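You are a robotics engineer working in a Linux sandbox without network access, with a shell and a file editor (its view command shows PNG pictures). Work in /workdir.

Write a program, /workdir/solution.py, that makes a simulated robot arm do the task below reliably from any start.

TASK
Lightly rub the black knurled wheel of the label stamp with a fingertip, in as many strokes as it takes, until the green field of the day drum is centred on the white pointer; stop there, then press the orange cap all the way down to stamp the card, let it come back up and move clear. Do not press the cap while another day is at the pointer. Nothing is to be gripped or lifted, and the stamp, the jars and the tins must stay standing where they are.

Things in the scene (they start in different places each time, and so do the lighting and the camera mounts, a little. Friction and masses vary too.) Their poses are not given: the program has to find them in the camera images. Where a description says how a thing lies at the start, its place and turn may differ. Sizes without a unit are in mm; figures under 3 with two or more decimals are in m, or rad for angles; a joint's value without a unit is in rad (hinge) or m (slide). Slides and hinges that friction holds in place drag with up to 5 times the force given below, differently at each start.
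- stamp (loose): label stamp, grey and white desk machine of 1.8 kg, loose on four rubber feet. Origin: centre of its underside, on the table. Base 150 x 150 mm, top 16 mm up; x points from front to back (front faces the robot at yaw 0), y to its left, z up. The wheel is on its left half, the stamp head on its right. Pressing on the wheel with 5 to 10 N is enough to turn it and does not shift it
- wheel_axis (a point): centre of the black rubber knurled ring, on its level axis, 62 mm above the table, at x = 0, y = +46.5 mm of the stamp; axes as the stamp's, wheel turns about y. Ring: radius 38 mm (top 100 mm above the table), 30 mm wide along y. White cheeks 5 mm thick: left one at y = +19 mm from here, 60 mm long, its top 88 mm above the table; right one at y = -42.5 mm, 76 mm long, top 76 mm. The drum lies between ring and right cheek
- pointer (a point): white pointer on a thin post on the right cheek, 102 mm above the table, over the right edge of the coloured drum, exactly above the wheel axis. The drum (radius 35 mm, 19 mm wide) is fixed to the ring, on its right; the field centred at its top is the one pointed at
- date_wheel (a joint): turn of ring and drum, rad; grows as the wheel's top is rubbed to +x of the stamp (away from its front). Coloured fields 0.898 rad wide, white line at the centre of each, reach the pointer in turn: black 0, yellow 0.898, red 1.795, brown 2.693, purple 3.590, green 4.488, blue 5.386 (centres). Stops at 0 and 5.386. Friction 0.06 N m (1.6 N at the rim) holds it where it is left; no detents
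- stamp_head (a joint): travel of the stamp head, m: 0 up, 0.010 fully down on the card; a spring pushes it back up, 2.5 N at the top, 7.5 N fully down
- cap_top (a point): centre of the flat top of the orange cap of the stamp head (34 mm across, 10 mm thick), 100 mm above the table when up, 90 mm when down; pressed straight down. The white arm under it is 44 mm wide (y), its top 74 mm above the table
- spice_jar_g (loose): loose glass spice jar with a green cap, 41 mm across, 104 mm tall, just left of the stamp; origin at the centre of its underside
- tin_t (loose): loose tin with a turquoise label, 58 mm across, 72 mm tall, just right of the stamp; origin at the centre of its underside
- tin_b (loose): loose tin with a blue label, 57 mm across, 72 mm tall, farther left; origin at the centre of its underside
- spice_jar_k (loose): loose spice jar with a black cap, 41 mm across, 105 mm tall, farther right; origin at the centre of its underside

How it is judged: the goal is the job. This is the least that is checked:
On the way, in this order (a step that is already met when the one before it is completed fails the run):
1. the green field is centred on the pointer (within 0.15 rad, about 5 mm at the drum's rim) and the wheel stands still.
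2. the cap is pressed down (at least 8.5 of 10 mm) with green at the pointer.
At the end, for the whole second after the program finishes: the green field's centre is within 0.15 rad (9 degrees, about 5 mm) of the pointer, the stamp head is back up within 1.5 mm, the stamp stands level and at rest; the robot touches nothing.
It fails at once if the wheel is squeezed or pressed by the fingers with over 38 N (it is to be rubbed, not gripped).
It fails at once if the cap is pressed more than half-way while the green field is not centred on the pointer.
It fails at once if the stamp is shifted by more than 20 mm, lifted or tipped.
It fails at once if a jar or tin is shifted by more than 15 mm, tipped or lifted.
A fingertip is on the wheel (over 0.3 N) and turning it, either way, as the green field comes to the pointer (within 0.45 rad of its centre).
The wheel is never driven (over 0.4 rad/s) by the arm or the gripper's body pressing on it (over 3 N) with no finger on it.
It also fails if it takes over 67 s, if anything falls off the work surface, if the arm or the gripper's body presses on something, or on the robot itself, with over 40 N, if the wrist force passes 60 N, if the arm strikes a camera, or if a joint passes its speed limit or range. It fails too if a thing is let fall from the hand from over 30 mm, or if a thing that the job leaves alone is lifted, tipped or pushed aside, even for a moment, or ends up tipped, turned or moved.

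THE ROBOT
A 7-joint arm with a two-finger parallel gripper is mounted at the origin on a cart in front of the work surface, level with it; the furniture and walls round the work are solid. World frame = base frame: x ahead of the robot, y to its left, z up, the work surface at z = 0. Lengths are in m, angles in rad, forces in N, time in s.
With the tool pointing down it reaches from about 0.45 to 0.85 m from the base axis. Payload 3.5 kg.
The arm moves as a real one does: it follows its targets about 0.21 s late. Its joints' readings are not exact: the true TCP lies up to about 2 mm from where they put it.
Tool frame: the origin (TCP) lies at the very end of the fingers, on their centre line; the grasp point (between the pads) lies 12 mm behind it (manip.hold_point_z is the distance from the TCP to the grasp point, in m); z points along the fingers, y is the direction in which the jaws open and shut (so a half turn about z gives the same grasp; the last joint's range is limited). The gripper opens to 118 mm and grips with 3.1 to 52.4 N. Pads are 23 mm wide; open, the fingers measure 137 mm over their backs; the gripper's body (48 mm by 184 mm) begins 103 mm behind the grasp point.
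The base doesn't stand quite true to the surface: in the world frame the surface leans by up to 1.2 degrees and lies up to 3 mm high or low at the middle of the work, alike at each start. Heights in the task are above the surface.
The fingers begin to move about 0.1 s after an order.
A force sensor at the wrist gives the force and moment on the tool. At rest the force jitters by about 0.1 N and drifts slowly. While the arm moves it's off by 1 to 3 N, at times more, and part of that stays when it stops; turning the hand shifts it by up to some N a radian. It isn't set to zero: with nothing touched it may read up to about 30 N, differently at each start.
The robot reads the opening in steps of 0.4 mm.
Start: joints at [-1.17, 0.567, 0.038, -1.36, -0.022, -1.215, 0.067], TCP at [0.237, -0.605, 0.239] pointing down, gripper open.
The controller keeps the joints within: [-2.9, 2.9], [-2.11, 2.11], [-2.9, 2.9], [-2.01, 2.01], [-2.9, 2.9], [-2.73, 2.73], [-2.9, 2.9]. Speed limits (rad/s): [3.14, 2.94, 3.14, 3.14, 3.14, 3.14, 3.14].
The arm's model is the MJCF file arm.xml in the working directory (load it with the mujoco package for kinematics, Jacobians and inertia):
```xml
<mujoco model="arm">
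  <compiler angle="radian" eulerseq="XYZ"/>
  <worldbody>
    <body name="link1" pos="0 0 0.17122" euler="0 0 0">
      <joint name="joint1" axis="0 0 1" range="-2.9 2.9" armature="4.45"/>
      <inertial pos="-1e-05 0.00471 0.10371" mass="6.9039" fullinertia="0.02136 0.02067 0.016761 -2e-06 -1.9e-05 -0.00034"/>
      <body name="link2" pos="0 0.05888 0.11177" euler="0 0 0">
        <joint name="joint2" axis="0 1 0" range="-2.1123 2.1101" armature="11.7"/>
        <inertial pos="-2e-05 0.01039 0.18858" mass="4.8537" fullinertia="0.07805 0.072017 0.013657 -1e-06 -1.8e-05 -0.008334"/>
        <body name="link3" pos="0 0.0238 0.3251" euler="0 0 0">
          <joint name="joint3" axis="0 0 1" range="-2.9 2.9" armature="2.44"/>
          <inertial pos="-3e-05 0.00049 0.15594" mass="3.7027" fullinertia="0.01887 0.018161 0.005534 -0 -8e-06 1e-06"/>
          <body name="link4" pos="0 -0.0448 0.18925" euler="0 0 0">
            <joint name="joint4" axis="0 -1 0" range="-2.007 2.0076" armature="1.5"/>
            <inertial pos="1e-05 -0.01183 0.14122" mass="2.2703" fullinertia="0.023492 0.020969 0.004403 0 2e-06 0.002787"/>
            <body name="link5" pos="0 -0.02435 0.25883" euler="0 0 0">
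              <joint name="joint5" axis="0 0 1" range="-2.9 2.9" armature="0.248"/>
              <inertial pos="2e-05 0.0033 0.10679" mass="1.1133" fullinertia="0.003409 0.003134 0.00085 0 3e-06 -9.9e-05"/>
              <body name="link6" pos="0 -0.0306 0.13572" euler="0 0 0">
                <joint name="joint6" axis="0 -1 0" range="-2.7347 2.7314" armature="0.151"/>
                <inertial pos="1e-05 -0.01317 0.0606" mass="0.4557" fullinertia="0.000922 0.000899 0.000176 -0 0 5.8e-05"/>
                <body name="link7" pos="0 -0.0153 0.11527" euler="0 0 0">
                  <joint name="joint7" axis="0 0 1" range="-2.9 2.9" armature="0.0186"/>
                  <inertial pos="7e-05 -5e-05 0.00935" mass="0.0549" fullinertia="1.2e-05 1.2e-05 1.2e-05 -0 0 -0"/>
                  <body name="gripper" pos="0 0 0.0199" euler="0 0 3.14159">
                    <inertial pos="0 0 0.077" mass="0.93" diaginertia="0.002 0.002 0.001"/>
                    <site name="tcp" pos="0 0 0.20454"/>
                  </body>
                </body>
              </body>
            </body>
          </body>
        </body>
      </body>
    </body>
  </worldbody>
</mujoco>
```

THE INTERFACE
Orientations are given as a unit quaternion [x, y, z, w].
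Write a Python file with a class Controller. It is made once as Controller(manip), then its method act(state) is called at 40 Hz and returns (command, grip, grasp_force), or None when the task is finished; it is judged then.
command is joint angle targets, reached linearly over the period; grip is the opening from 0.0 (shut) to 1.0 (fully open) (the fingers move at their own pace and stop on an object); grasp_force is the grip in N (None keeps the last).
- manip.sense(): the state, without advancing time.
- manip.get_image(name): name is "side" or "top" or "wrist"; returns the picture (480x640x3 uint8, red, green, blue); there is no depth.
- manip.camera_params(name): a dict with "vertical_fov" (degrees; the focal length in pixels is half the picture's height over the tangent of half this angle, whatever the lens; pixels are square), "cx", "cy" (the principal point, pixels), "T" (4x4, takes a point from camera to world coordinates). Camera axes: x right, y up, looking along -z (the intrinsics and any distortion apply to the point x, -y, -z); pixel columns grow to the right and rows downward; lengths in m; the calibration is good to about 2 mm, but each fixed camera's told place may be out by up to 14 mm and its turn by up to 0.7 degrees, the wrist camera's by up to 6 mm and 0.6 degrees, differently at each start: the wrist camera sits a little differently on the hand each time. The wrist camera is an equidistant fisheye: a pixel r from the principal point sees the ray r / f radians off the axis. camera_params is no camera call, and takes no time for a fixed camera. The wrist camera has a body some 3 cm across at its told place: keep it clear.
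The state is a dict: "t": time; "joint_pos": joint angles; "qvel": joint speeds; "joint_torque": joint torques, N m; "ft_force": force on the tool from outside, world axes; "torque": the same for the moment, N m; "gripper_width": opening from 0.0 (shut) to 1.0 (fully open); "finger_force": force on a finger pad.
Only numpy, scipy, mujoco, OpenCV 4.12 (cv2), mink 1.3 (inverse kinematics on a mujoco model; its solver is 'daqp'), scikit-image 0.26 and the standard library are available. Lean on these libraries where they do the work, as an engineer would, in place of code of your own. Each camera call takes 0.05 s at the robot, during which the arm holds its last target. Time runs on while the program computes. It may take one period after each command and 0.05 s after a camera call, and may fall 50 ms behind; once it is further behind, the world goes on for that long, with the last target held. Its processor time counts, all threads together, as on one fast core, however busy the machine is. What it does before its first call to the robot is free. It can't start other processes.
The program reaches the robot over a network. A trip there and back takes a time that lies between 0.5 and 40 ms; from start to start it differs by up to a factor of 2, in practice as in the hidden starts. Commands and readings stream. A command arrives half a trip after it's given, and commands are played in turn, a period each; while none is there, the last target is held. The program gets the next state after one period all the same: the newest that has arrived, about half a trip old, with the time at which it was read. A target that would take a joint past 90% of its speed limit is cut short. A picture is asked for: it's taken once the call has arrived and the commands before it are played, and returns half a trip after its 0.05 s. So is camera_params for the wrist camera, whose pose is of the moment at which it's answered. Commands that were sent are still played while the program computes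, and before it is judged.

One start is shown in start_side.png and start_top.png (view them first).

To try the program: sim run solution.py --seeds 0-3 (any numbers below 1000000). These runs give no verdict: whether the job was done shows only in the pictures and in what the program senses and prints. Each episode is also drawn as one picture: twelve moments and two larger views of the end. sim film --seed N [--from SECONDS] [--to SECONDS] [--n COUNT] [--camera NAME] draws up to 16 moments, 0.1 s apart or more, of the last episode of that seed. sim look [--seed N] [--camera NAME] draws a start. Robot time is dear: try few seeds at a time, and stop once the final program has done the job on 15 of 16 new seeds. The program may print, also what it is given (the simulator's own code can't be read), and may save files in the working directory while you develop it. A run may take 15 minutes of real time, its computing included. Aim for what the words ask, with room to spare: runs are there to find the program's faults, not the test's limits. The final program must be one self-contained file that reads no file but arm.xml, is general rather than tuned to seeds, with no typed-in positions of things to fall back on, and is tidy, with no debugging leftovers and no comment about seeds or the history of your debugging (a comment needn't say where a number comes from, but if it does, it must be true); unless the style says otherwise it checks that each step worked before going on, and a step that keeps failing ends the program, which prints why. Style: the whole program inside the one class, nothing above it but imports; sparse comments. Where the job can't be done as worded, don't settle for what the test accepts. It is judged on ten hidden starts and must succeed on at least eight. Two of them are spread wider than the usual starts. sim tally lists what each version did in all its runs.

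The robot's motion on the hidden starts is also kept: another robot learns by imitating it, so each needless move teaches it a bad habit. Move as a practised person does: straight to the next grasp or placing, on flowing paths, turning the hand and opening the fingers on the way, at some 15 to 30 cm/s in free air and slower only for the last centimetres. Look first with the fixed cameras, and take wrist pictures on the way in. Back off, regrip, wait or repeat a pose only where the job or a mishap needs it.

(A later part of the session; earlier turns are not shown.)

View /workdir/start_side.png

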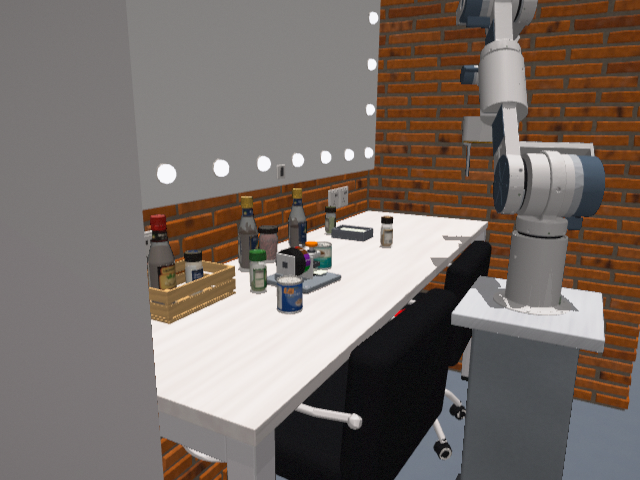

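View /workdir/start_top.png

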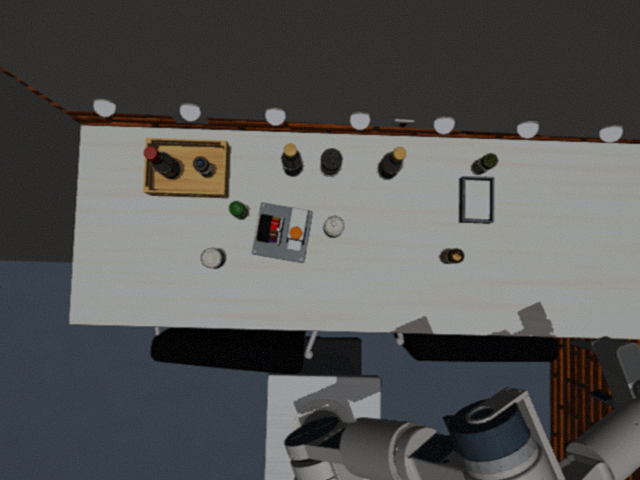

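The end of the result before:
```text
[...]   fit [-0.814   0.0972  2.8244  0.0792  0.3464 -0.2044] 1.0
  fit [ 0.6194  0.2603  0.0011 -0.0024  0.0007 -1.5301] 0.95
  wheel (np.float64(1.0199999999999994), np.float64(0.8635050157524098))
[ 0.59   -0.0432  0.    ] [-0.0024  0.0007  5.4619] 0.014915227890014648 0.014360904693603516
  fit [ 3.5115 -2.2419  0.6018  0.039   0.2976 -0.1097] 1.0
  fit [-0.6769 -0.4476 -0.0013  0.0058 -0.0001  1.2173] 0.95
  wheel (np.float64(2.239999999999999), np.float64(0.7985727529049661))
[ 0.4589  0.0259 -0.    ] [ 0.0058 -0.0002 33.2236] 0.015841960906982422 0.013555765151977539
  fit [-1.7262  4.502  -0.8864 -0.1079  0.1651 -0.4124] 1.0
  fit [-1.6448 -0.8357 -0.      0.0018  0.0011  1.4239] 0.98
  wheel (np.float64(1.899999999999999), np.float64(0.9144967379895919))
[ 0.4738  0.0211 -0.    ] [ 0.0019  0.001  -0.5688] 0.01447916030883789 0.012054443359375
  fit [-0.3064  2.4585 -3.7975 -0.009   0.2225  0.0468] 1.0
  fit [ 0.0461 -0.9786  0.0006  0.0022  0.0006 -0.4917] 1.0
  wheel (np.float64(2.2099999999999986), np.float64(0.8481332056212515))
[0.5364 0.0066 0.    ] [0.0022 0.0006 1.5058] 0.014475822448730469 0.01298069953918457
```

```bash
cd /workdir; sed -i 's/if not i: continue/if i<2: continue/' dev/ev.py; python dev/ev.py solution "(10,6,4,3)"; sed -i 's/max_nfev=4/max_nfev=6/' solution.py;  python dev/ev.py solution "(10,6,4,3)"; cat solution.py
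```

```text
704 rej 2 ref share pct [0.7521 0.8308 0.9468] yaw dev [0.0447 0.313  0.4712]
angle err pct [0.   0.01 0.01 0.02] pos [0.1017 0.2899 0.4103 0.6926]
[] 0
top share min [ 0.8545 -0.9243] [1.     0.6916]
704 rej 2 ref share pct [0.7438 0.8308 0.9448] yaw dev [0.0449 0.3253 0.4702]
angle err pct [0.   0.01 0.01 0.02] pos [0.1025 0.2898 0.4106 0.6914]
[] 0
top share min [ 0.8545 -0.9905] [1.    0.746]
from collections import deque

import cv2
import mink
import mujoco
import numpy as np
from scipy.interpolate import BPoly
from scipy.optimize import least_squares
from scipy.spatial.transform import Rotation


class Controller:
    """Rubs the day wheel round to green with the shut fingertips, then presses the cap."""

    DT = 0.025
    DELAY, LAG = 5, 0.14  # the arm's response: dead time in periods, then a first-order lag
    CRUISE, ACCEL = 0.28, 0.5

    # The stamp, in its own frame.
    AXIS = np.array([0.0, 0.0465, 0.062])
    CAP = np.array([0.0, -0.040, 0.100])
    RING, DRUM, CAP_TRAVEL = 0.038, 0.035, 0.010
    FIELD = 2 * np.pi / 7
    HUES = np.array([55.0, 0.0, 24.0, 277.0, 130.0, 226.0])  # yellow to blue; black comes first
    GREEN = 5 * FIELD
    TOLERANCE = 0.07
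    RUN_ON = 0.02  # the wheel turns this much further as the finger lifts off

    FLAT = 0.011  # half the length of the fingertips' flat end
    SINK = 0.0017  # how much deeper its soft edges sink into the ring
    FLAT_GIVE, EDGE_GIVE = 0.00011, 0.00026  # metres of target per newton of contact force
    RUB_SPEED, RUB_ACCEL = 0.04, 0.15
    RUB_FORCE, PRESS_FORCE, MAX_FORCE = 7.5, 15.0, 30.0
    STOP_FORCE = 10.0  # more than the head's spring can give: the head is on the card

    class Failed(Exception):
        pass

    def __init__(self, manip):
        cv2.setNumThreads(1)
        self.manip = manip
        self.model = mujoco.MjModel.from_xml_path("arm.xml")
        self.data = mujoco.MjData(self.model)
        self.config = mink.Configuration(self.model)
        self.hand_task = mink.FrameTask("tcp", "site", 1.0, 0.05)
        self.elbow_task = mink.PostureTask(self.model, [0, 0, 0.2, 0, 0, 0, 0])
        self.limits = [mink.ConfigurationLimit(self.model, min_distance_from_limits=0.015)]

        self.state = manip.sense()
        self.config.update(self.state["joint_pos"])
        self.elbow_task.set_target(self.state["joint_pos"])
        hand = self.hand_pose(self.state["joint_pos"])
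        self.target, self.velocity = hand[:3, 3], np.zeros(3)
        self.attitude = np.array([0.0, np.arctan2(hand[1, 0], hand[0, 0])])  # lean and yaw
        self.sent, self.lagged = deque([self.target] * self.DELAY, self.DELAY), self.target
        self.stamp, self.tracking = None, False
        self.lean, self.drag = 0.0, 0.0
        self.steps = self.run()

    def act(self, state):
        for _ in range(max(1, round((state["t"] - self.state["t"]) / self.DT))):
            self.sent.append(self.target)
            self.lagged = self.lagged + (self.sent[0] - self.lagged) * self.DT / self.LAG
        self.state = state
        self.tip = self.hand_pose(state["joint_pos"])[:3, 3]
        try:
            target = next(self.steps)
        except StopIteration:
            return None
        self.velocity, self.target = (target - self.target) / self.DT, target
        down = mink.SO3.from_rpy_radians(np.pi, *self.attitude)
        self.hand_task.set_target(mink.SE3.from_rotation_and_translation(down, target))
        for _ in range(2):
            speed = mink.solve_ik(self.config, [self.hand_task, self.elbow_task], self.DT,
                                  "daqp", 1e-6, limits=self.limits)
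            self.config.integrate_inplace(speed, self.DT)
        return self.config.q.copy(), 0.0, 20.0

    # ---- the job

    def run(self):
        try:
            self.calibrate_wrist_camera()
            angle = yield from self.approach()
            for _ in range(3):
                yield from self.set_day(angle)
                trouble = yield from self.press_cap()
                if trouble is None:
                    break
                yield from self.move_clear()
                angle = yield from self.look()
            else:
                raise self.Failed(trouble)
            print("Green is at the pointer and the card is stamped.")
        except self.Failed as why:
            print("Stopped:", why)
        yield from self.move_clear()

    def approach(self):
        way = np.sign(self.GREEN - self.look_from_top())
        attitude = self.choose_attitude()
        start, goal = self.target, self.hover(way) + [0, 0, 0.03]
        # The path bows away from the base, where the elbow runs out of range.
        middle = (start + goal) / 2
        bow = max(0.0, 0.52 / np.hypot(*middle[:2]) - 1) * middle * [2, 2, 0] + [0, 0, 0.03]
        yield from self.follow([start, middle + bow, goal], self.CRUISE, 0.04, attitude, short=0.035)
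        angle = self.glance(blurred=True)
        if angle is None:
            yield from self.glide(goal)
            angle = yield from self.look()
        attitude = self.choose_attitude()
        yield from self.glide(self.hover(np.sign(self.GREEN - angle)), arrive=[0, 0, -1],
                              end_speed=0.03, attitude=attitude, ease=0.3)
        return (yield from self.look())

    def choose_attitude(self):
        """Jaws along the wheel's axis; the hand leans out just enough to spare the elbow its stop."""
        shoulder, hand_length, least_reach = [0, 0, 0.283], 0.34, 0.52
        nearest = self.world([self.AXIS + [-0.04, 0, 0.04], self.CAP - [0.012, 0, 0.012]])
        for self.lean in np.arange(0, 0.6, 0.02):
            wrists = nearest + hand_length * self.stamp[:3, :3] @ [np.sin(self.lean), 0, np.cos(self.lean)]
            if np.linalg.norm(wrists - shoulder, axis=1).min() > least_reach:
                break
        return np.array([self.lean, np.arctan2(self.stamp[1, 0], self.stamp[0, 0])])

    def set_day(self, angle):
        force, mishaps = self.RUB_FORCE, 0
        while abs(self.GREEN - angle) > self.TOLERANCE:
            if mishaps >= 4 or self.state["t"] > 55:
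                raise self.Failed(f"the strokes keep failing; the wheel is at {angle:.2f} rad")
            way, left = np.sign(self.GREEN - angle), abs(self.GREEN - angle)
            reach = np.ptp(self.stroke_range(way)) / self.RING - 0.05
            last = left <= reach
            turn = left - self.RUN_ON if last else min(reach, left - 0.4)
            if np.linalg.norm(self.target - self.hover(way)) > 0.008:
                yield from self.swing_back(way)
            completed = yield from self.stroke(way, turn * self.RING, force, last)
            if last or not completed:
                lifted = self.target + self.headroom(0.016) * self.stamp[:3, 2]
                yield from self.glide(lifted, leave=[0, 0, 1], end_speed=0.03)
            else:
                yield from self.swing_back(way)
            before, angle = angle, (yield from self.look())
            slipped = completed and way * (angle - before) < 0.6 * turn - 0.02
            mishaps += slipped or not completed
            if slipped:
                force = min(force + 2.5, 2 * self.RUB_FORCE)

    def stroke(self, way, length, least_force, last):
        """Lands on the wheel's shoulder and rolls `length` of the rim on; False if broken off."""
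        first, end = self.stroke_range(way)
        rim = np.arange(-0.045, 0.05, 0.001)
        # The sink is taken out a little late, as the ring pushes the flat end up only gradually.
        from_flat = rim - way * self.lean * self.RING
        sink = np.interp(from_flat, [-0.011, -0.006, 0.013, 0.016], [self.SINK, 0, 0, self.SINK])
        give = np.where(np.abs(from_flat) < self.FLAT + 0.003, self.FLAT_GIVE, self.EDGE_GIVE)
        xs, _, zs = self.local(np.array([self.on_wheel(way, *p) for p in zip(rim, -sink)])).T
        xs = way * xs

        # A slanting landing keeps each joint turning one way: they stick when they reverse.
        start = self.on_wheel(way, first, -0.001)
        slant = self.on_wheel(way, first + 0.001, -0.002) - start
        speed = 0.006 if way > 0 else 0.012
        yield from self.glide(start, arrive=slant, speed=0.07, end_speed=1.3 * speed, accel=0.2)

        x, y, z = self.local(start) * [way, 1, 1]
        zero, goal, rest = self.state["ft_force"], None, 0
        for _ in range(int(6 / self.DT)):
            load, total = self.forces(zero)
            if total > self.MAX_FORCE:
                break
            lagged, tip = self.local(self.lagged), self.local(self.tip)
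            now = way * tip[0]
            soon = now + x - way * lagged[0]
            force = np.clip(1.1 * self.drag + 1.0, least_force, least_force + 3.0)
            if goal is None and load > 0.55 * force:
                goal = np.interp(min(np.interp(now, xs, rim) + length, end + 0.002), rim, xs)
            if goal is not None:
                left, end_speed = max(goal - soon, 0.0), 0.0 if last else self.RUB_SPEED
                rest += left < 0.0002
                if rest and (not last or now > goal - 0.0006 or rest > 16):
                    return True
                speed = min(speed + self.RUB_ACCEL * self.DT, self.RUB_SPEED,
                            np.sqrt(end_speed ** 2 + 2 * self.RUB_ACCEL * left), left / self.DT + end_speed)
                shear = np.sqrt(total ** 2 - load ** 2)
                self.drag += (0.15 if shear > self.drag else 0.02) * (shear - self.drag)
            elif tip[2] < np.interp(now, xs, zs) - 0.005:
                break
            rise = np.interp(soon + speed * self.DT, xs, zs) - np.interp(now, xs, zs)
            wanted = lagged[2] + rise + (load - force) * np.interp(now, xs, give)
            x, z = x + speed * self.DT, wanted if load > 1.0 or goal is not None else min(z, wanted)
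            yield self.world([way * x, y, z])
        return False

    def swing_back(self, way):
        start = self.target
        ahead, up = way * self.stamp[:3, 0], self.stamp[:3, 2]
        run_on = 0.3 * max(self.velocity @ ahead, 0.0)
        rise = self.headroom(0.022)
        yield from self.follow([start, start + run_on * ahead + 0.4 * rise * up,
                                start + run_on * ahead + rise * up,
                                self.hover(way, 0.028), self.hover(way)], 0.16, 0.03, ease=0.3)

    def press_cap(self):
        """Presses the cap to its stop and rides it back up; gives what went wrong, if anything."""
        # A leaning fingertip presses with its lower edge.
        edge = self.FLAT * np.array([min(self.lean / 0.1, 1.0) * np.cos(self.lean), 0, -np.sin(self.lean)])
        start, top, up = self.target, self.world(self.CAP - edge), self.stamp[:3, 2]
        height = 0.004
        yield from self.follow([start, start + 0.008 * up, top + 0.032 * up, top + height * up], 0.18, 0.025)

        zero, touch, firm = self.state["ft_force"], None, 0
        for _ in range(int(4 / self.DT)):
            (load, total), tip = self.forces(zero), (self.tip - top) @ up
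            if touch is None and load > 1.5:
                touch = tip
            firm = firm + 1 if load > self.STOP_FORCE else 0
            if firm >= 3 or total > self.MAX_FORCE or tip < -self.CAP_TRAVEL - 0.006:
                break
            bottom = (touch or 0.0) - self.CAP_TRAVEL - 0.001
            if height > bottom:
                height = max(height - 0.025 * self.DT, bottom)
            else:
                height = min(height, (self.lagged - top) @ up + (load - self.PRESS_FORCE) * self.FLAT_GIVE)
            yield top + height * up
        if not firm or touch - tip < 0.85 * self.CAP_TRAVEL:
            return "the cap does not go down to its stop"

        highest = tip
        while tip < touch + 0.001 and height < 0.04:
            height += min(self.velocity @ up + self.ACCEL * self.DT, 0.05) * self.DT
            yield top + height * up
            tip = (self.tip - top) @ up
            if self.forces(zero)[0] > 0.5:
                highest = tip
        return "the cap does not come back up" if highest < touch - 0.003 else None

    def move_clear(self):
        if self.stamp is not None and self.headroom(0.06) > 0:
            yield from self.glide(self.target + [0, 0, self.headroom(0.07)], speed=0.18, leave=[0, 0, 1])
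        for _ in range(10):
            yield self.target

    def forces(self, zero):
        """The normal force on the two fingertips, and the whole force on the hand since `zero`."""
        load = 2 * self.state["finger_force"]
        return load, max(load, np.linalg.norm(self.state["ft_force"] - zero))

    # ---- geometry and motion

    def hand_pose(self, joints):
        self.data.qpos[:] = joints
        mujoco.mj_kinematics(self.model, self.data)
        site, pose = self.data.site("tcp"), np.eye(4)
        pose[:3, :3], pose[:3, 3] = site.xmat.reshape(3, 3), site.xpos
        return pose

    @staticmethod
    def transform(motion):
        pose = np.eye(4)
        pose[:3, :3], pose[:3, 3] = cv2.Rodrigues(np.array(motion[3:], float))[0], motion[:3]
        return pose

    @staticmethod
    def apply(pose, points):
        return points @ pose[:3, :3].T + pose[:3, 3]

    def world(self, point):
        return self.apply(self.stamp, np.asarray(point))

    def local(self, point):
        return (point - self.stamp[:3, 3]) @ self.stamp[:3, :3]

    def headroom(self, clearance):
        """How far to rise for the fingertips to be `clearance` above the ring and the cap."""
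        return max(self.CAP[2] + clearance + self.FLAT * np.sin(self.lean) - self.local(self.target)[2], 0.0)

    def stroke_range(self, way):
        """Rim positions from the wheel's top. Grip is lost where the flat end rolls off the ring."""
        middle = way * self.lean * self.RING
        return min(-0.031, middle - self.FLAT - 0.008), middle + self.FLAT

    def hover(self, way, gap=0.009):
        return self.on_wheel(way, self.stroke_range(way)[0], gap)

    def on_wheel(self, way, along, gap):
        """The TCP for a fingertip `gap` off the ring: straight over its flat end, arcs on its edges."""
        along = way * along - self.lean * self.RING
        flat = np.clip(along, -self.FLAT, self.FLAT)
        turn, radius = (along - flat) / self.RING + self.lean, self.RING + gap
        return self.world(self.AXIS + flat * np.array([np.cos(self.lean), 0, -np.sin(self.lean)])
                          + radius * np.array([np.sin(turn), 0, np.cos(turn)]))

    def glide(self, goal, leave=None, arrive=None, speed=0.15, end_speed=0.0, **options):
        start = self.target
        ends = np.array([self.velocity if leave is None else leave,
                         goal - start if arrive is None else arrive], float)
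        ends *= np.linalg.norm(goal - start) / 3 / (np.linalg.norm(ends, axis=1, keepdims=True) + 1e-9)
        yield from self.follow([start, start + ends[0], goal - ends[1], goal], speed, end_speed, **options)

    def follow(self, controls, speed, end_speed, attitude=None, short=0.0, accel=ACCEL, ease=None):
        """Runs along a Bezier curve from the present speed, up to `short` from its end.

        `ease` draws out the slowing down, so that the lagging arm is slow enough for a sharp picture.
        """
        points = BPoly(np.array(controls)[:, None], [0, 1])(np.linspace(0, 1, 200))
        arc = np.r_[0, np.cumsum(np.linalg.norm(np.diff(points, axis=0), axis=1))]
        length, done = max(arc[-1] - short, 1e-6), 0.0
        now, first = np.linalg.norm(self.velocity), self.attitude
        while done < length:
            braking = np.sqrt(end_speed ** 2 + 2 * accel * (arc[-1] - done))
            if ease:
                braking = min(braking, end_speed + (arc[-1] - done) / ease)
            now = min(now + accel * self.DT, speed, braking)
            done = min(done + now * self.DT, arc[-1])
            if attitude is not None:
                self.attitude = first + (attitude - first) * min(done / length, 1.0)
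            yield np.array([np.interp(done, arc, column) for column in points.T])

    # ---- vision

    def camera(self, name):
        """The told pose, with OpenCV's camera axes, and the lens."""
        told = self.manip.camera_params(name)
        focal = 240 / np.tan(np.radians(told["vertical_fov"]) / 2)
        matrix = np.array([[focal, 0, told["cx"]], [0, focal, told["cy"]], [0, 0, 1]])
        return told["T"] @ np.diag([1.0, -1, -1, 1]), (matrix, name == "wrist")

    def project(self, points, view, lens):
        matrix, fisheye = lens
        seen = self.apply(view, points.reshape(-1, 3))
        flat = seen[:, :2] / seen[:, 2:]
        if fisheye:
            pixels = cv2.fisheye.distortPoints(flat[None], matrix, np.zeros(4))
        else:
            pixels = flat * matrix[0, 0] + matrix[:2, 2]
        return pixels.reshape(*points.shape[:-1], 2)

    @staticmethod
    def back_project(pixel, pose, lens, height):
        matrix, fisheye = lens
        undistort = cv2.fisheye.undistortPoints if fisheye else cv2.undistortPoints
        ray = pose[:3, :3] @ np.append(undistort(np.array([[pixel]], float), matrix, np.zeros(4)), 1)
        return pose[:3, 3] + ray * (height - pose[2, 3]) / ray[2]

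    @staticmethod
    def sample(image, pixels):
        return cv2.remap(image, pixels.astype(np.float32), None, cv2.INTER_LINEAR,
                         borderMode=cv2.BORDER_REPLICATE).astype(np.float32)

    @staticmethod
    def edge(points, brightness=0, colour=0):
        """Rows of point, tangent and the signs of the steps expected across it (both 0: any step)."""
        points = np.array(points, float) / 1000
        steps = np.diff(points, axis=0)
        return np.c_[points[:-1] + steps / 2, steps, np.tile([brightness, colour], (len(steps), 1))]

    def pad_edges(self):
        rows = []
        for side in (-1, 1):
            face, back = 59 * side, 62 * side
            for start, end, count in (((9, face, -2.8), (-9, face, -2.8), 12),
                                      ((-10.1, face, -6), (-10.1, face, -58), 24),
                                      ((10.3, back, -58), (10.3, back, -6), 16),
                                      ((-9, back, -63), (9, back, -63), 8)):
                rows.append(self.edge(np.linspace(start, end, count + 1), -side))
        return np.vstack(rows)

    def stamp_edges(self, eye):
        """Outlines of base, ring, drum and cap as seen from `eye`, in the stamp's frame."""
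        x, _, z = 1000 * eye
        back = 16 if x < 75 else 4
        base = np.vstack([self.edge(np.linspace(start, end, 21)) for start, end in (
            ((74.8, -70, back), (74.8, 70, back)), ((70, 74.8, 16), (-70, 74.8, 16)),
            ((-74.8, 70, 16), (-74.8, -70, 16)), ((-70, -74.8, 16), (70, -74.8, 16)))])
        sx, sy, sz = 1000 * np.linspace(base[:, :3], eye, 60).T
        behind_wheel = (np.hypot(sx, sz - 62) < 40) & (np.abs(sy - 35) < 35)
        behind_arm = (np.abs(sx - 27) < 44) & (np.abs(sy + 40) < 23) & (sz < 76)
        behind_cap = (np.hypot(sx, sy + 40) < 18) & (sz < 102)
        rows = [base[~(behind_wheel | behind_arm | behind_cap).any(1)]]

        def rim(radius, across, turn):
            return np.stack(np.broadcast_arrays(radius * np.sin(turn), across, 62 + radius * np.cos(turn)), 1)

        facing = np.arctan2(x, z - 62)
        for radius, across, step in ((38, np.linspace(33, 60, 9), (-1, 0)), (35, np.linspace(11, 25, 9), (0, 1))):
            half = np.arccos(radius / np.hypot(x, z - 62))
            rows += [self.edge(rim(radius, across, facing + half), *step),
                     self.edge(rim(radius, across[::-1], facing - half), *step)]
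        arc = facing + np.linspace(-1.1, 1.1, 17)
        rows += [self.edge(rim(38, 61.5, arc[::-1]), -1), self.edge(rim(35, 8.8, arc))]
        turn = np.linspace(0, 2 * np.pi, 29)
        cap = self.edge(1000 * self.CAP + 16.1 * np.c_[np.cos(turn), np.sin(turn), 0 * turn], 0, 1)
        cap[(cap[:, :2] - self.CAP[:2]) @ (eye - self.CAP)[:2] > 0, 2] -= 0.008
        return np.vstack(rows + [cap])

    def edge_pixels(self, edges, view, lens):
        pixels = self.project(edges[:, :3], view, lens)
        tangents = self.project(edges[:, :3] + 0.05 * edges[:, 3:6], view, lens) - pixels
        return pixels, tangents / np.linalg.norm(tangents, axis=1, keepdims=True)

    def fit_edges(self, image, edges, view_of, lens, spread, reaches, motion):
        """Moves a model onto the picture's edges; gives the motion and the share that fit."""
        rows, signs = np.arange(len(edges)), edges[:, None, 6:]
        for reach in reaches:
            pixels, tangents = self.edge_pixels(edges, view_of(motion), lens)
            normals = tangents[:, ::-1] * [1, -1]
            offsets = np.arange(-reach - 1, reach + 2)
            line = pixels[:, None] + normals[:, None] * offsets[:, None]
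            profile = np.sqrt(sum(self.sample(image, line + k * tangents[:, None]) for k in (-1, 0, 1)) / 3)
            profile = np.stack([profile.sum(2) / np.sqrt(3), np.ptp(profile, axis=2)], 2)
            step = profile[:, 2:] - profile[:, :-2]
            strength = np.where(signs.any(2), (signs * step).sum(2), np.linalg.norm(step, axis=2))
            peak = (strength * np.exp(-0.5 * (offsets[1:-1] / reach) ** 2)).argmax(1).clip(1, 2 * reach - 1)
            left, top, right = (strength[rows, peak + k] for k in (-1, 0, 1))
            shift = np.clip(0.5 * (right - left) / np.maximum(2 * top - left - right, 1e-6), -1, 1)
            found = pixels + normals * (peak - reach + shift)[:, None]
            weight = np.clip(top - 0.5, 0, 1)

            def errors(motion):
                return ((self.project(edges[:, :3], view_of(motion), lens) - found) * normals).sum(1)

            def residuals(motion):
                # A Cauchy loss on the edges only; the prior keeps its full weight.
                scaled = weight * errors(motion) / (reach / 6)
                return np.r_[reach / 6 * np.sign(scaled) * np.sqrt(np.log1p(scaled ** 2)), motion / spread]

            motion = least_squares(residuals, motion, x_scale=spread, max_nfev=6).x
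        return motion, np.mean((np.abs(errors(motion)) < 1.5) & (weight > 0.3))

    def calibrate_wrist_camera(self):
        """Finds the camera's true place on the hand from the open fingers' pads."""
        pose, self.wrist_lens = self.camera("wrist")
        told = np.linalg.inv(self.hand_pose(self.state["joint_pos"])) @ pose
        edges, lens = self.pad_edges(), self.wrist_lens

        def view_of(motion):
            return np.linalg.inv(told @ self.transform(motion))

        def contrast(motion):
            pixels = self.project(edges[:, :3], view_of(motion), lens)
            sides = np.sqrt(self.sample(image, np.array([pixels + across, pixels - across]))).sum(2)
            return (sides[0] - sides[1]) @ edges[:, 6]

        across = self.edge_pixels(edges, view_of(np.zeros(6)), lens)[1][:, ::-1] * [3, -3]
        shifts = np.linspace(-0.009, 0.009, 10)
        for _ in range(3):
            image = self.manip.get_image("wrist")
            guess = max((np.array([x, y, 0, 0, 0, 0]) for x in shifts for y in shifts), key=contrast)
            spread = np.array([0.004] * 3 + [0.005] * 3)
            motion, share = self.fit_edges(image, edges, view_of, lens, spread, (8, 5, 3), guess)
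            if share > 0.5:
                break
        else:
            raise self.Failed("the wrist camera does not see the finger pads")
        self.mount = told @ self.transform(motion)
        fingers = np.array([[x, side * y, z] for x in (-0.012, 0.012) for side in (-1, 1)
                            for y, z in ((0.0095, 0.002), (0.0135, -0.1))])
        outline = cv2.convexHull(self.project(fingers, view_of(motion), lens).astype(np.int32))
        self.unblocked = cv2.fillConvexPoly(np.ones(image.shape[:2], np.uint8), outline, 0)

    def find_stamp(self, image, pose, lens):
        """A rough pose, from a round orange patch with the black ring beside it."""
        orange = cv2.inRange(cv2.cvtColor(image, cv2.COLOR_RGB2HSV), (7, 140, 70), (22, 255, 255))
        orange = cv2.morphologyEx(orange, cv2.MORPH_OPEN, np.ones((3, 3), np.uint8))
        _, _, stats, centres = cv2.connectedComponentsWithStats(orange)
        ring = [[x, y, 0.094] for x in np.linspace(-0.022, 0.022, 5) for y in (0.036, 0.0465, 0.057)]
        arm = [[x, y, 0.074] for x in np.linspace(0.028, 0.062, 5) for y in (-0.026, -0.04, -0.054)]
        if self.stamp is None:
            turns = Rotation.from_euler("z", np.radians(np.arange(-180, 180, 2))).as_matrix()
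        else:
            turns = self.stamp[None, :3, :3]
        spokes = (np.array(ring + arm) - self.CAP) @ turns.transpose(0, 2, 1)
        best, stamp = 0.3, None
        for (_, _, width, height, area), centre in zip(stats[1:], centres[1:]):
            if area < 50 or area < 0.55 * max(width, height) ** 2:
                continue
            cap = self.back_project(centre, pose, lens, self.CAP[2] - 0.003)
            if not 0.026 < np.sqrt(4 * area / np.pi) * np.linalg.norm(cap - pose[:3, 3]) / lens[0][0, 0] < 0.042:
                continue
            grey = self.sample(image, self.project(cap + spokes, np.linalg.inv(pose), lens)).min(2)
            dark, light = grey[:, :len(ring)].mean(1), grey[:, len(ring):].mean(1)
            score = (light - dark) / (light + dark + 20)
            if score.max() > best:
                best, stamp = score.max(), np.eye(4)
                stamp[:3, :3] = Rotation.from_matrix(turns[score > best - 0.03]).mean().as_matrix()
                stamp[:2, 3] = (cap - stamp[:3, :3] @ self.CAP)[:2]
        return stamp

    def read_wheel(self, image, view, lens, unblocked):
        """The wheel's angle that best explains the colours round the drum, and how well it does."""
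        eye = np.linalg.inv(view)[:3, 3] - self.AXIS
        turn = np.arctan2(eye[0], eye[2]) + np.arange(-1.05, 1.05, 0.01)
        points = np.stack(np.broadcast_arrays(self.DRUM * np.sin(turn)[:, None], np.linspace(0.013, 0.025, 7),
                                              self.AXIS[2] + self.DRUM * np.cos(turn)[:, None]), 2)
        pixels = self.project(points, view, lens)
        free = self.sample(unblocked, pixels)
        seen = free.sum(1) >= 2
        if seen.mean() < 0.4:
            return 0.0, 0.0
        colours = (self.sample(image, pixels) * free[..., None]).sum(1)[seen] / free.sum(1)[seen, None]
        hue, saturation, value = cv2.cvtColor(colours[None], cv2.COLOR_RGB2HSV)[0].T
        vivid = np.clip((saturation * value / (value + 25) - 0.15) / 0.2, 0, 1)
        off = (hue[:, None] - self.HUES + 180) % 360 - 180
        likeness = np.c_[1 - vivid, vivid[:, None] * np.exp(-0.5 * (off / 16) ** 2)]
        angles = np.arange(-0.1, 6 * self.FIELD + 0.1, 0.01)
        fields = np.round((angles[:, None] - turn[seen]) / self.FIELD).astype(int) % 7
        score = likeness[np.arange(seen.sum()), fields].mean(1)
        return angles[score.argmax()], score.max()

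    def measure(self, image, pose, lens, guess, spread, reaches, unblocked, least_share):
        """Refines the stamp's pose and reads the wheel; None if the picture does not agree."""
        if guess is None:
            return None
        view = np.linalg.inv(pose) @ guess
        edges = self.stamp_edges(np.linalg.inv(view)[:3, 3])
        edges = edges[self.sample(unblocked, self.project(edges[None, :, :3], view, lens))[0] > 0]
        motion, share = self.fit_edges(image, edges, lambda m: view @ self.transform(m), lens,
                                       np.array(spread), reaches, np.zeros(6))
        angle, score = self.read_wheel(image, view @ self.transform(motion), lens, unblocked)
        if share < least_share or score < 0.5:
            return None
        self.stamp = guess @ self.transform(motion)
        return angle

    def look_from_top(self):
        pose, lens = self.camera("top")
        for _ in range(3):
            image = self.manip.get_image("top")
            angle = self.measure(image, pose, lens, self.find_stamp(image, pose, lens),
                                 [0.01, 0.01, 1e-4, 1e-3, 1e-3, 0.1], (4, 2), np.ones_like(self.unblocked), 0.6)
            if angle is not None:
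                return angle
        raise self.Failed("the top camera does not find the stamp")

    def glance(self, blurred=False):
        """Updates the stamp's pose from one wrist picture; gives the wheel's angle, or None."""
        image, after = self.manip.get_image("wrist"), self.manip.sense()
        # The picture is 0.05 s older than the state that follows it.
        back = 0.05 / max(after["t"] - self.state["t"], 0.05)
        joints = after["joint_pos"] + back * (self.state["joint_pos"] - after["joint_pos"])
        pose = self.hand_pose(joints) @ self.mount
        guess = self.stamp if self.tracking else self.find_stamp(image, pose, self.wrist_lens)
        tilt, least_share = (0.001, 0.5) if blurred else (0.005, 0.7)
        angle = self.measure(image, pose, self.wrist_lens, guess, [0.01, 0.01, 0.01, tilt, tilt, 0.05],
                             (10, 6, 4, 3), self.unblocked, least_share)
        self.tracking = angle is not None
        return angle

    def look(self):
        """The wheel's angle, once the finger is off it."""
        for _ in range(20):
            if self.state["finger_force"] < 0.1:
                break
            yield self.target
        for _ in range(5):
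            angle = self.glance()
            if angle is not None:
                return angle
            for _ in range(4):
                yield self.target
        raise self.Failed("the wrist camera cannot make out the stamp's wheel")
```

```bash
cd /workdir; python - <<'E'
import sys;sys.path.insert(0,'dev');from ed import Ed
e=Ed()
e.rep("# the wheel turns this much further as the finger lifts off","# a last stroke tends to turn the wheel this much too far")
e.rep('''        for self.lean in np.arange(0, 0.6, 0.02):
            wrists = nearest + hand_length * self.stamp[:3, :3] @ [np.sin(self.lean), 0, np.cos(self.lean)]
            if np.linalg.norm(wrists - shoulder, axis=1).min() > least_reach:
                break
        return np.array([self.lean,''','''        for lean in np.arange(0, 0.6, 0.02):
            wrists = nearest + hand_length * self.stamp[:3, :3] @ [np.sin(lean), 0, np.cos(lean)]
            if np.linalg.norm(wrists - shoulder, axis=1).min() > least_reach:
                break
        self.lean = lean
        return np.array([lean,''')
e.rep("        self.stamp, self.tracking = None, False\n","        self.tip = self.target\n        self.mount = self.wrist_lens = self.unblocked = None\n        self.stamp, self.tracking = None, False\n")
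e.rep('''"""Rows of point, tangent and the signs of the steps expected across it (both 0: any step)."""''','''"""From a line in mm: rows of point, tangent and the steps expected across it (0, 0: any)."""''')
e.rep("def glance(self, blurred=False):","def glance(self, least_share, tilt):")
e.rep("        tilt, least_share = (0.001, 0.5) if blurred else (0.005, 0.7)\n","")
e.rep("self.glance(blurred=True)","self.glance(least_share=0.5, tilt=0.001)  # taken at speed, so it may be blurred")
e.rep('''        for _ in range(5):
            angle = self.glance()''','''        for least_share in (0.7, 0.7, 0.65, 0.6, 0.6):
            angle = self.glance(least_share, tilt=0.005)''')
e.rep('''        # The sink is taken out a little late, as the ring pushes the flat end up only gradually.
        from_flat = rim - way * self.lean * self.RING
''','''        from_flat = rim - way * self.lean * self.RING
        # The path rises out of the sink only once the flat end is on the ring, so as to keep the grip.
''')
e.rep('''            soon = now + x - way * lagged[0]
''','''            soon = now + x - way * lagged[0]  # where the tip gets to on the targets already sent
''')
e.rep('''        for radius, across, step in ((38, np.linspace(33, 60, 9), (-1, 0)), (35, np.linspace(11, 25, 9), (0, 1))):''','''        for radius, across, step in ((38, np.linspace(33, 60, 9), (-1, 0)),
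                                     (35, np.linspace(11, 25, 9), (0, 1))):''')
e.rep('''            if not 0.026 < np.sqrt(4 * area / np.pi) * np.linalg.norm(cap - pose[:3, 3]) / lens[0][0, 0] < 0.042:''','''            diameter = np.sqrt(4 * area / np.pi) * np.linalg.norm(cap - pose[:3, 3]) / lens[0][0, 0]
            if not 0.026 < diameter < 0.042:''')
e.save()
E
(cat solution.py dev/wrap.py dev/stress.py; echo "OFFS=(.5,-.05,.12,0);LEAN=.45") > dev/s1.py; sim run dev/s1.py --seeds 16,1 > o1.txt; grep -v "  t .*look .*cpu ......$" o1.txt; python dev/sum.py $(grep -ho "data/r[0-9]*.pkl" o1.txt); python dev/pl.py $(grep -ho "data/r[0-9]*.pkl" o1.txt)
```

View /workdir/pics/p.png

```text
seed 16: ran (29.06 s)
  peaks (forces smoothed over 0.04 s; joint_speed as a share of its limit): {'wrist_N': 17.55, 'joint_speed': 0.2}
  printed:
      TARGET 4.99
       stroke 1.51 rad 7.5 False True way 1.0 drag 7.6
       stroke 1.24 rad 7.5 True True way 1.0 drag 9.1
       stroke 0.13 rad 7.5 True True way 1.0 drag 8.0
      TARGET 4.44
       stroke 0.50 rad 7.5 True True way -1.0 drag 7.7
       stroke 0.24 rad 10.0 True True way -1.0 drag 7.6
      TARGET 4.61
       stroke 0.15 rad 7.5 True True way 1.0 drag 7.1
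      TARGET 4.49
       stroke 0.05 rad 7.5 True True way -1.0 drag 5.9
       stroke 0.06 rad 10.0 True True way -1.0 drag 5.9
       cap None
    Green is at the pointer and the card is stamped.
    /workdir/data/r1799221646906.pkl lean 0.45 minq4 -1.814 pad share 1.00 maxF wheel 17.5 cap 10.1
seed 1: ran (23.63 s)
  peaks (forces smoothed over 0.04 s; joint_speed as a share of its limit): {'wrist_N': 15.93, 'joint_speed': 0.23}
  printed:
      TARGET 4.99
       stroke 1.51 rad 7.5 False True way 1.0 drag 6.0
       stroke 1.31 rad 7.5 True True way 1.0 drag 5.6
      TARGET 4.44
       stroke 0.48 rad 7.5 True True way -1.0 drag 5.5
       stroke 0.11 rad 7.5 True True way -1.0 drag 4.4
      TARGET 4.61
       stroke 0.11 rad 7.5 True True way 1.0 drag 4.2
      TARGET 4.49
       stroke 0.08 rad 7.5 True True way -1.0 drag 4.7
       cap None
    Green is at the pointer and the card is stamped.
    /workdir/data/r1799221640580.pkl lean 0.45 minq4 -1.850 pad share 1.00 maxF wheel 17.9 cap 12.4
seed 1 drawn, picture: /workdir/pics/film_31_1.png
seed 16 drawn, picture: /workdir/pics/film_31_16.png
2 run
xy [ 0.443 -0.042] yaw   2 lean 0.45 a0 2.63 err +0.06 touches 9 T 27.7 F mean 7.8 max 18 | share 0.83 score 0.77 shift 0.5 travel 10.6 q4 -1.814 ['H15-16 S216 V173', 'H10-13 S157 V114']
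xy [0.47  0.007] yaw  34 lean 0.45 a0 2.26 err +0.04 touches 7 T 22.3 F mean 7.0 max 18 | share 0.78 score 0.76 shift 0.4 travel 10.4 q4 -1.850 ['H10-12 S218 V153', 'H11-13 S167 V121']
```

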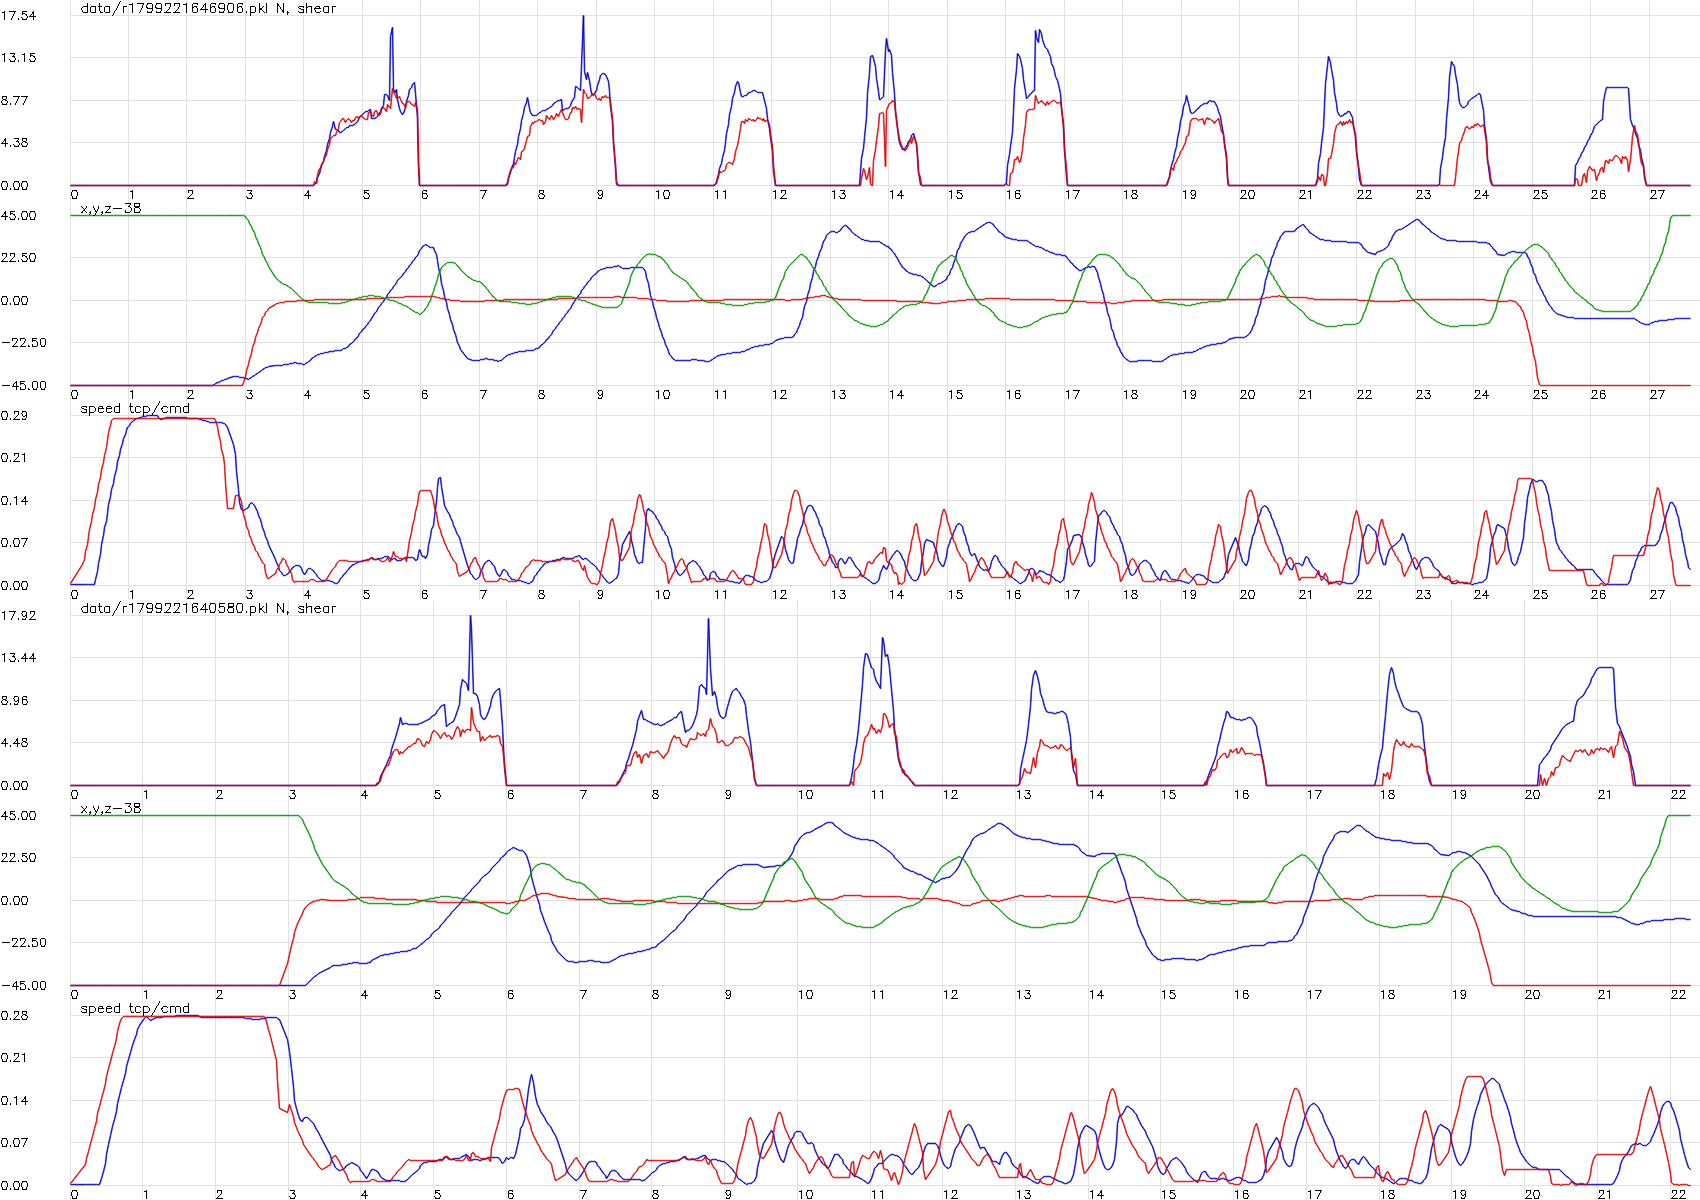

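```bash
cd /workdir; python - <<'E'
import sys;sys.path.insert(0,'dev');from ed import Ed
e=Ed()
e.rep("# a last stroke tends to turn the wheel this much too far","# a last stroke tends to leave the wheel's angle this much too high")
e.rep("left - self.RUN_ON if","left - way * self.RUN_ON if")
e.rep("np.clip(1.1 * self.drag + 1.0, least_force, least_force + 3.0)","np.clip(1.2 * self.drag + 1.0, least_force, least_force + 3.5)")
e.save()
E
cat > dev/ends.py <<'E'
import sys,re,cv2,numpy as np
o=[]
for s,f in re.findall(r'seed (\d+) drawn, picture: (\S+)',open(sys.argv[1]).read()):
    im=cv2.imread(f)[675:,:600][40:360,90:510];im=cv2.resize(im,None,fx=1.15,fy=1.15,interpolation=cv2.INTER_CUBIC);im=(255*(im/255.)**.75).astype(np.uint8);cv2.putText(im,s,(5,25),0,.8,(0,0,255),2);o.append(im)
cv2.imwrite('pics/ends.png',np.vstack([np.hstack(o[i:i+4]) for i in range(0,len(o),4)]))
E
sim run solution.py --seeds 100-107 > f1.txt; grep -v "drawn\|printed" f1.txt; python dev/ends.py f1.txt
```

View /workdir/pics/ends.png

```text
seed 100: ran (13.47 s)
  peaks (forces smoothed over 0.04 s; joint_speed as a share of its limit): {'wrist_N': 17.74, 'joint_speed': 0.17}
    Green is at the pointer and the card is stamped.
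seed 101: ran (15.91 s)
  peaks (forces smoothed over 0.04 s; joint_speed as a share of its limit): {'wrist_N': 19.62, 'joint_speed': 0.18}
    Green is at the pointer and the card is stamped.
seed 102: ran (13.52 s)
  peaks (forces smoothed over 0.04 s; joint_speed as a share of its limit): {'wrist_N': 19.43, 'joint_speed': 0.17}
    Green is at the pointer and the card is stamped.
seed 103: ran (17.0 s)
  peaks (forces smoothed over 0.04 s; joint_speed as a share of its limit): {'wrist_N': 20.97, 'joint_speed': 0.2}
    Green is at the pointer and the card is stamped.
seed 104: ran (15.82 s)
  peaks (forces smoothed over 0.04 s; joint_speed as a share of its limit): {'wrist_N': 22.06, 'joint_speed': 0.18}
    Green is at the pointer and the card is stamped.
seed 105: ran (15.59 s)
  peaks (forces smoothed over 0.04 s; joint_speed as a share of its limit): {'wrist_N': 20.3, 'joint_speed': 0.18}
    Green is at the pointer and the card is stamped.
seed 106: ran (17.78 s)
  peaks (forces smoothed over 0.04 s; joint_speed as a share of its limit): {'wrist_N': 17.79, 'joint_speed': 0.18}
    Green is at the pointer and the card is stamped.
seed 107: ran (16.59 s)
  peaks (forces smoothed over 0.04 s; joint_speed as a share of its limit): {'wrist_N': 20.93, 'joint_speed': 0.19}
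    Green is at the pointer and the card is stamped.
8 run
```

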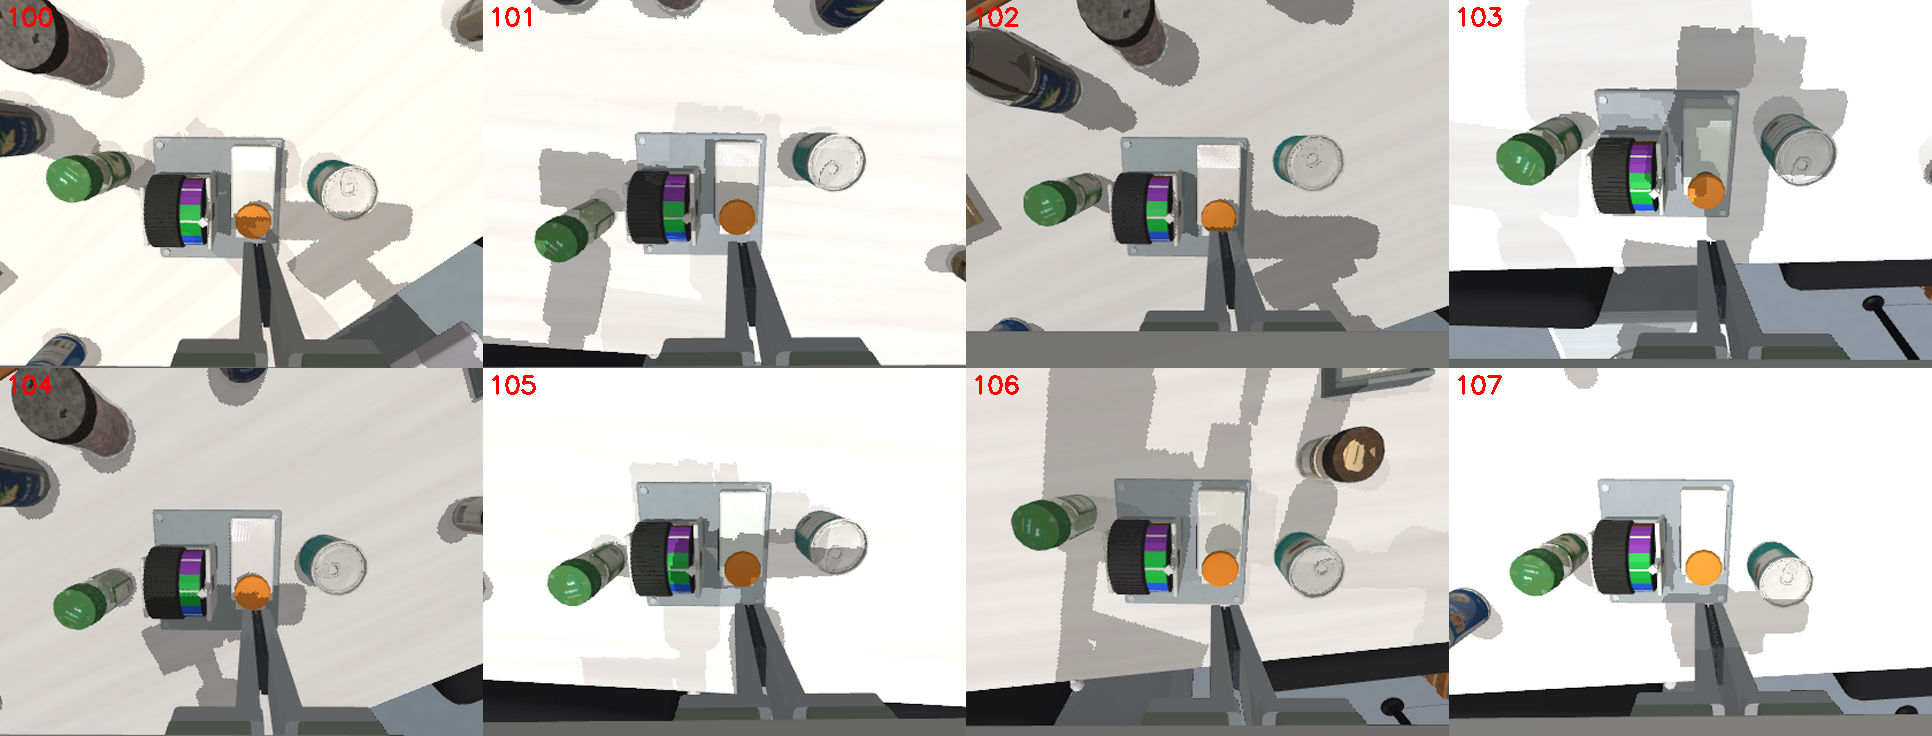

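```bash
cd /workdir; sim run solution.py --seeds 108-115 > f2.txt; grep -v "drawn\|printed" f2.txt; python dev/ends.py f2.txt; sim tally solution.py | tail -8
```

View /workdir/pics/ends.png

```text
seed 108: ran (18.78 s)
  peaks (forces smoothed over 0.04 s; joint_speed as a share of its limit): {'wrist_N': 19.64, 'joint_speed': 0.18}
    Green is at the pointer and the card is stamped.
seed 109: ran (15.72 s)
  peaks (forces smoothed over 0.04 s; joint_speed as a share of its limit): {'wrist_N': 16.39, 'joint_speed': 0.18}
    Green is at the pointer and the card is stamped.
seed 110: ran (16.08 s)
  peaks (forces smoothed over 0.04 s; joint_speed as a share of its limit): {'wrist_N': 24.36, 'joint_speed': 0.19}
    Green is at the pointer and the card is stamped.
seed 111: ran (13.45 s)
  peaks (forces smoothed over 0.04 s; joint_speed as a share of its limit): {'wrist_N': 15.24, 'joint_speed': 0.17}
    Green is at the pointer and the card is stamped.
seed 112: ran (18.66 s)
  peaks (forces smoothed over 0.04 s; joint_speed as a share of its limit): {'wrist_N': 17.15, 'joint_speed': 0.18}
    Green is at the pointer and the card is stamped.
seed 113: ran (12.81 s)
  peaks (forces smoothed over 0.04 s; joint_speed as a share of its limit): {'wrist_N': 22.54, 'joint_speed': 0.19}
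    Green is at the pointer and the card is stamped.
seed 114: ran (15.63 s)
  peaks (forces smoothed over 0.04 s; joint_speed as a share of its limit): {'wrist_N': 14.35, 'joint_speed': 0.2}
    Green is at the pointer and the card is stamped.
seed 115: ran (16.19 s)
  peaks (forces smoothed over 0.04 s; joint_speed as a share of its limit): {'wrist_N': 16.42, 'joint_speed': 0.21}
    Green is at the pointer and the card is stamped.
8 run
version 8, dev/logged.py: 3 runs, on seeds 1-3; peak wrist force 19 N, highest fall 0 mm, largest shift of a thing to be left alone 0 mm
version 9, dev/s1.py: 1 runs, on seeds 1; peak wrist force 21 N, highest fall 0 mm, largest shift of a thing to be left alone 0 mm
version 10, dev/s2.py: 1 runs, on seeds 4; peak wrist force 20 N, highest fall 0 mm, largest shift of a thing to be left alone 0 mm
version 11, dev/logged.py: 8 runs, on seeds 10-17; peak wrist force 21 N, highest fall 0 mm, largest shift of a thing to be left alone 0 mm
version 12, dev/s1.py: 1 runs, on seeds 16; peak wrist force 26 N, highest fall 0 mm, largest shift of a thing to be left alone 0 mm
version 13, dev/logged.py: 2 runs, on seeds 11,15; peak wrist force 19 N, highest fall 0 mm, largest shift of a thing to be left alone 0 mm
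version 14, dev/s1.py: 2 runs, on seeds 1,16; peak wrist force 18 N, highest fall 0 mm, largest shift of a thing to be left alone 0 mm
version 15, solution.py as it stands: 16 runs, on seeds 100-115; peak wrist force 24 N, highest fall 0 mm, largest shift of a thing to be left alone 0 mm
```

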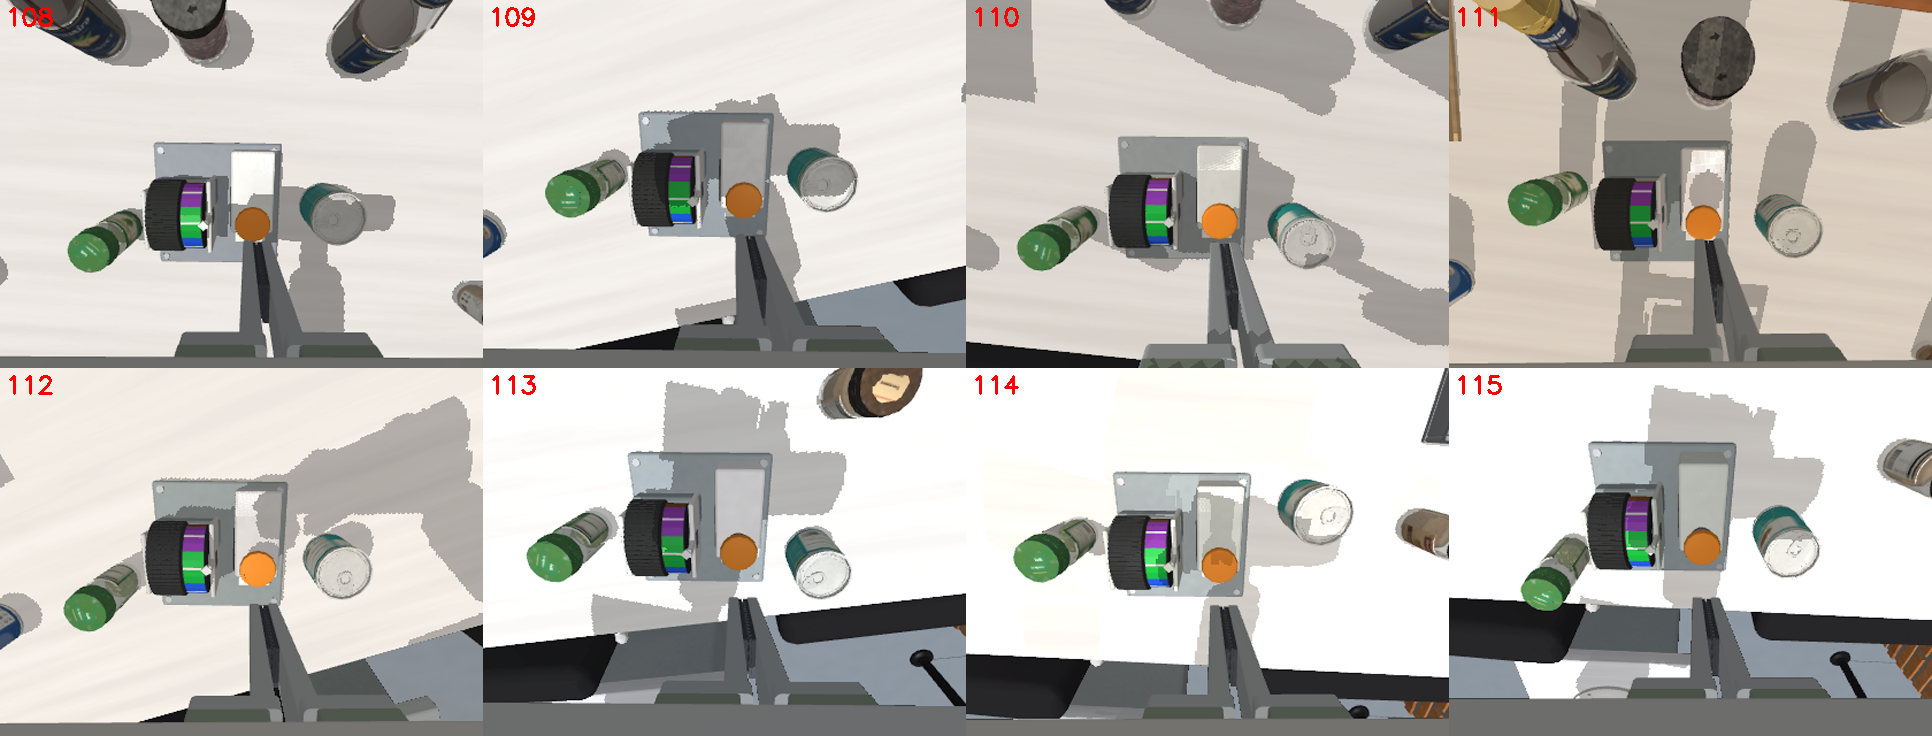

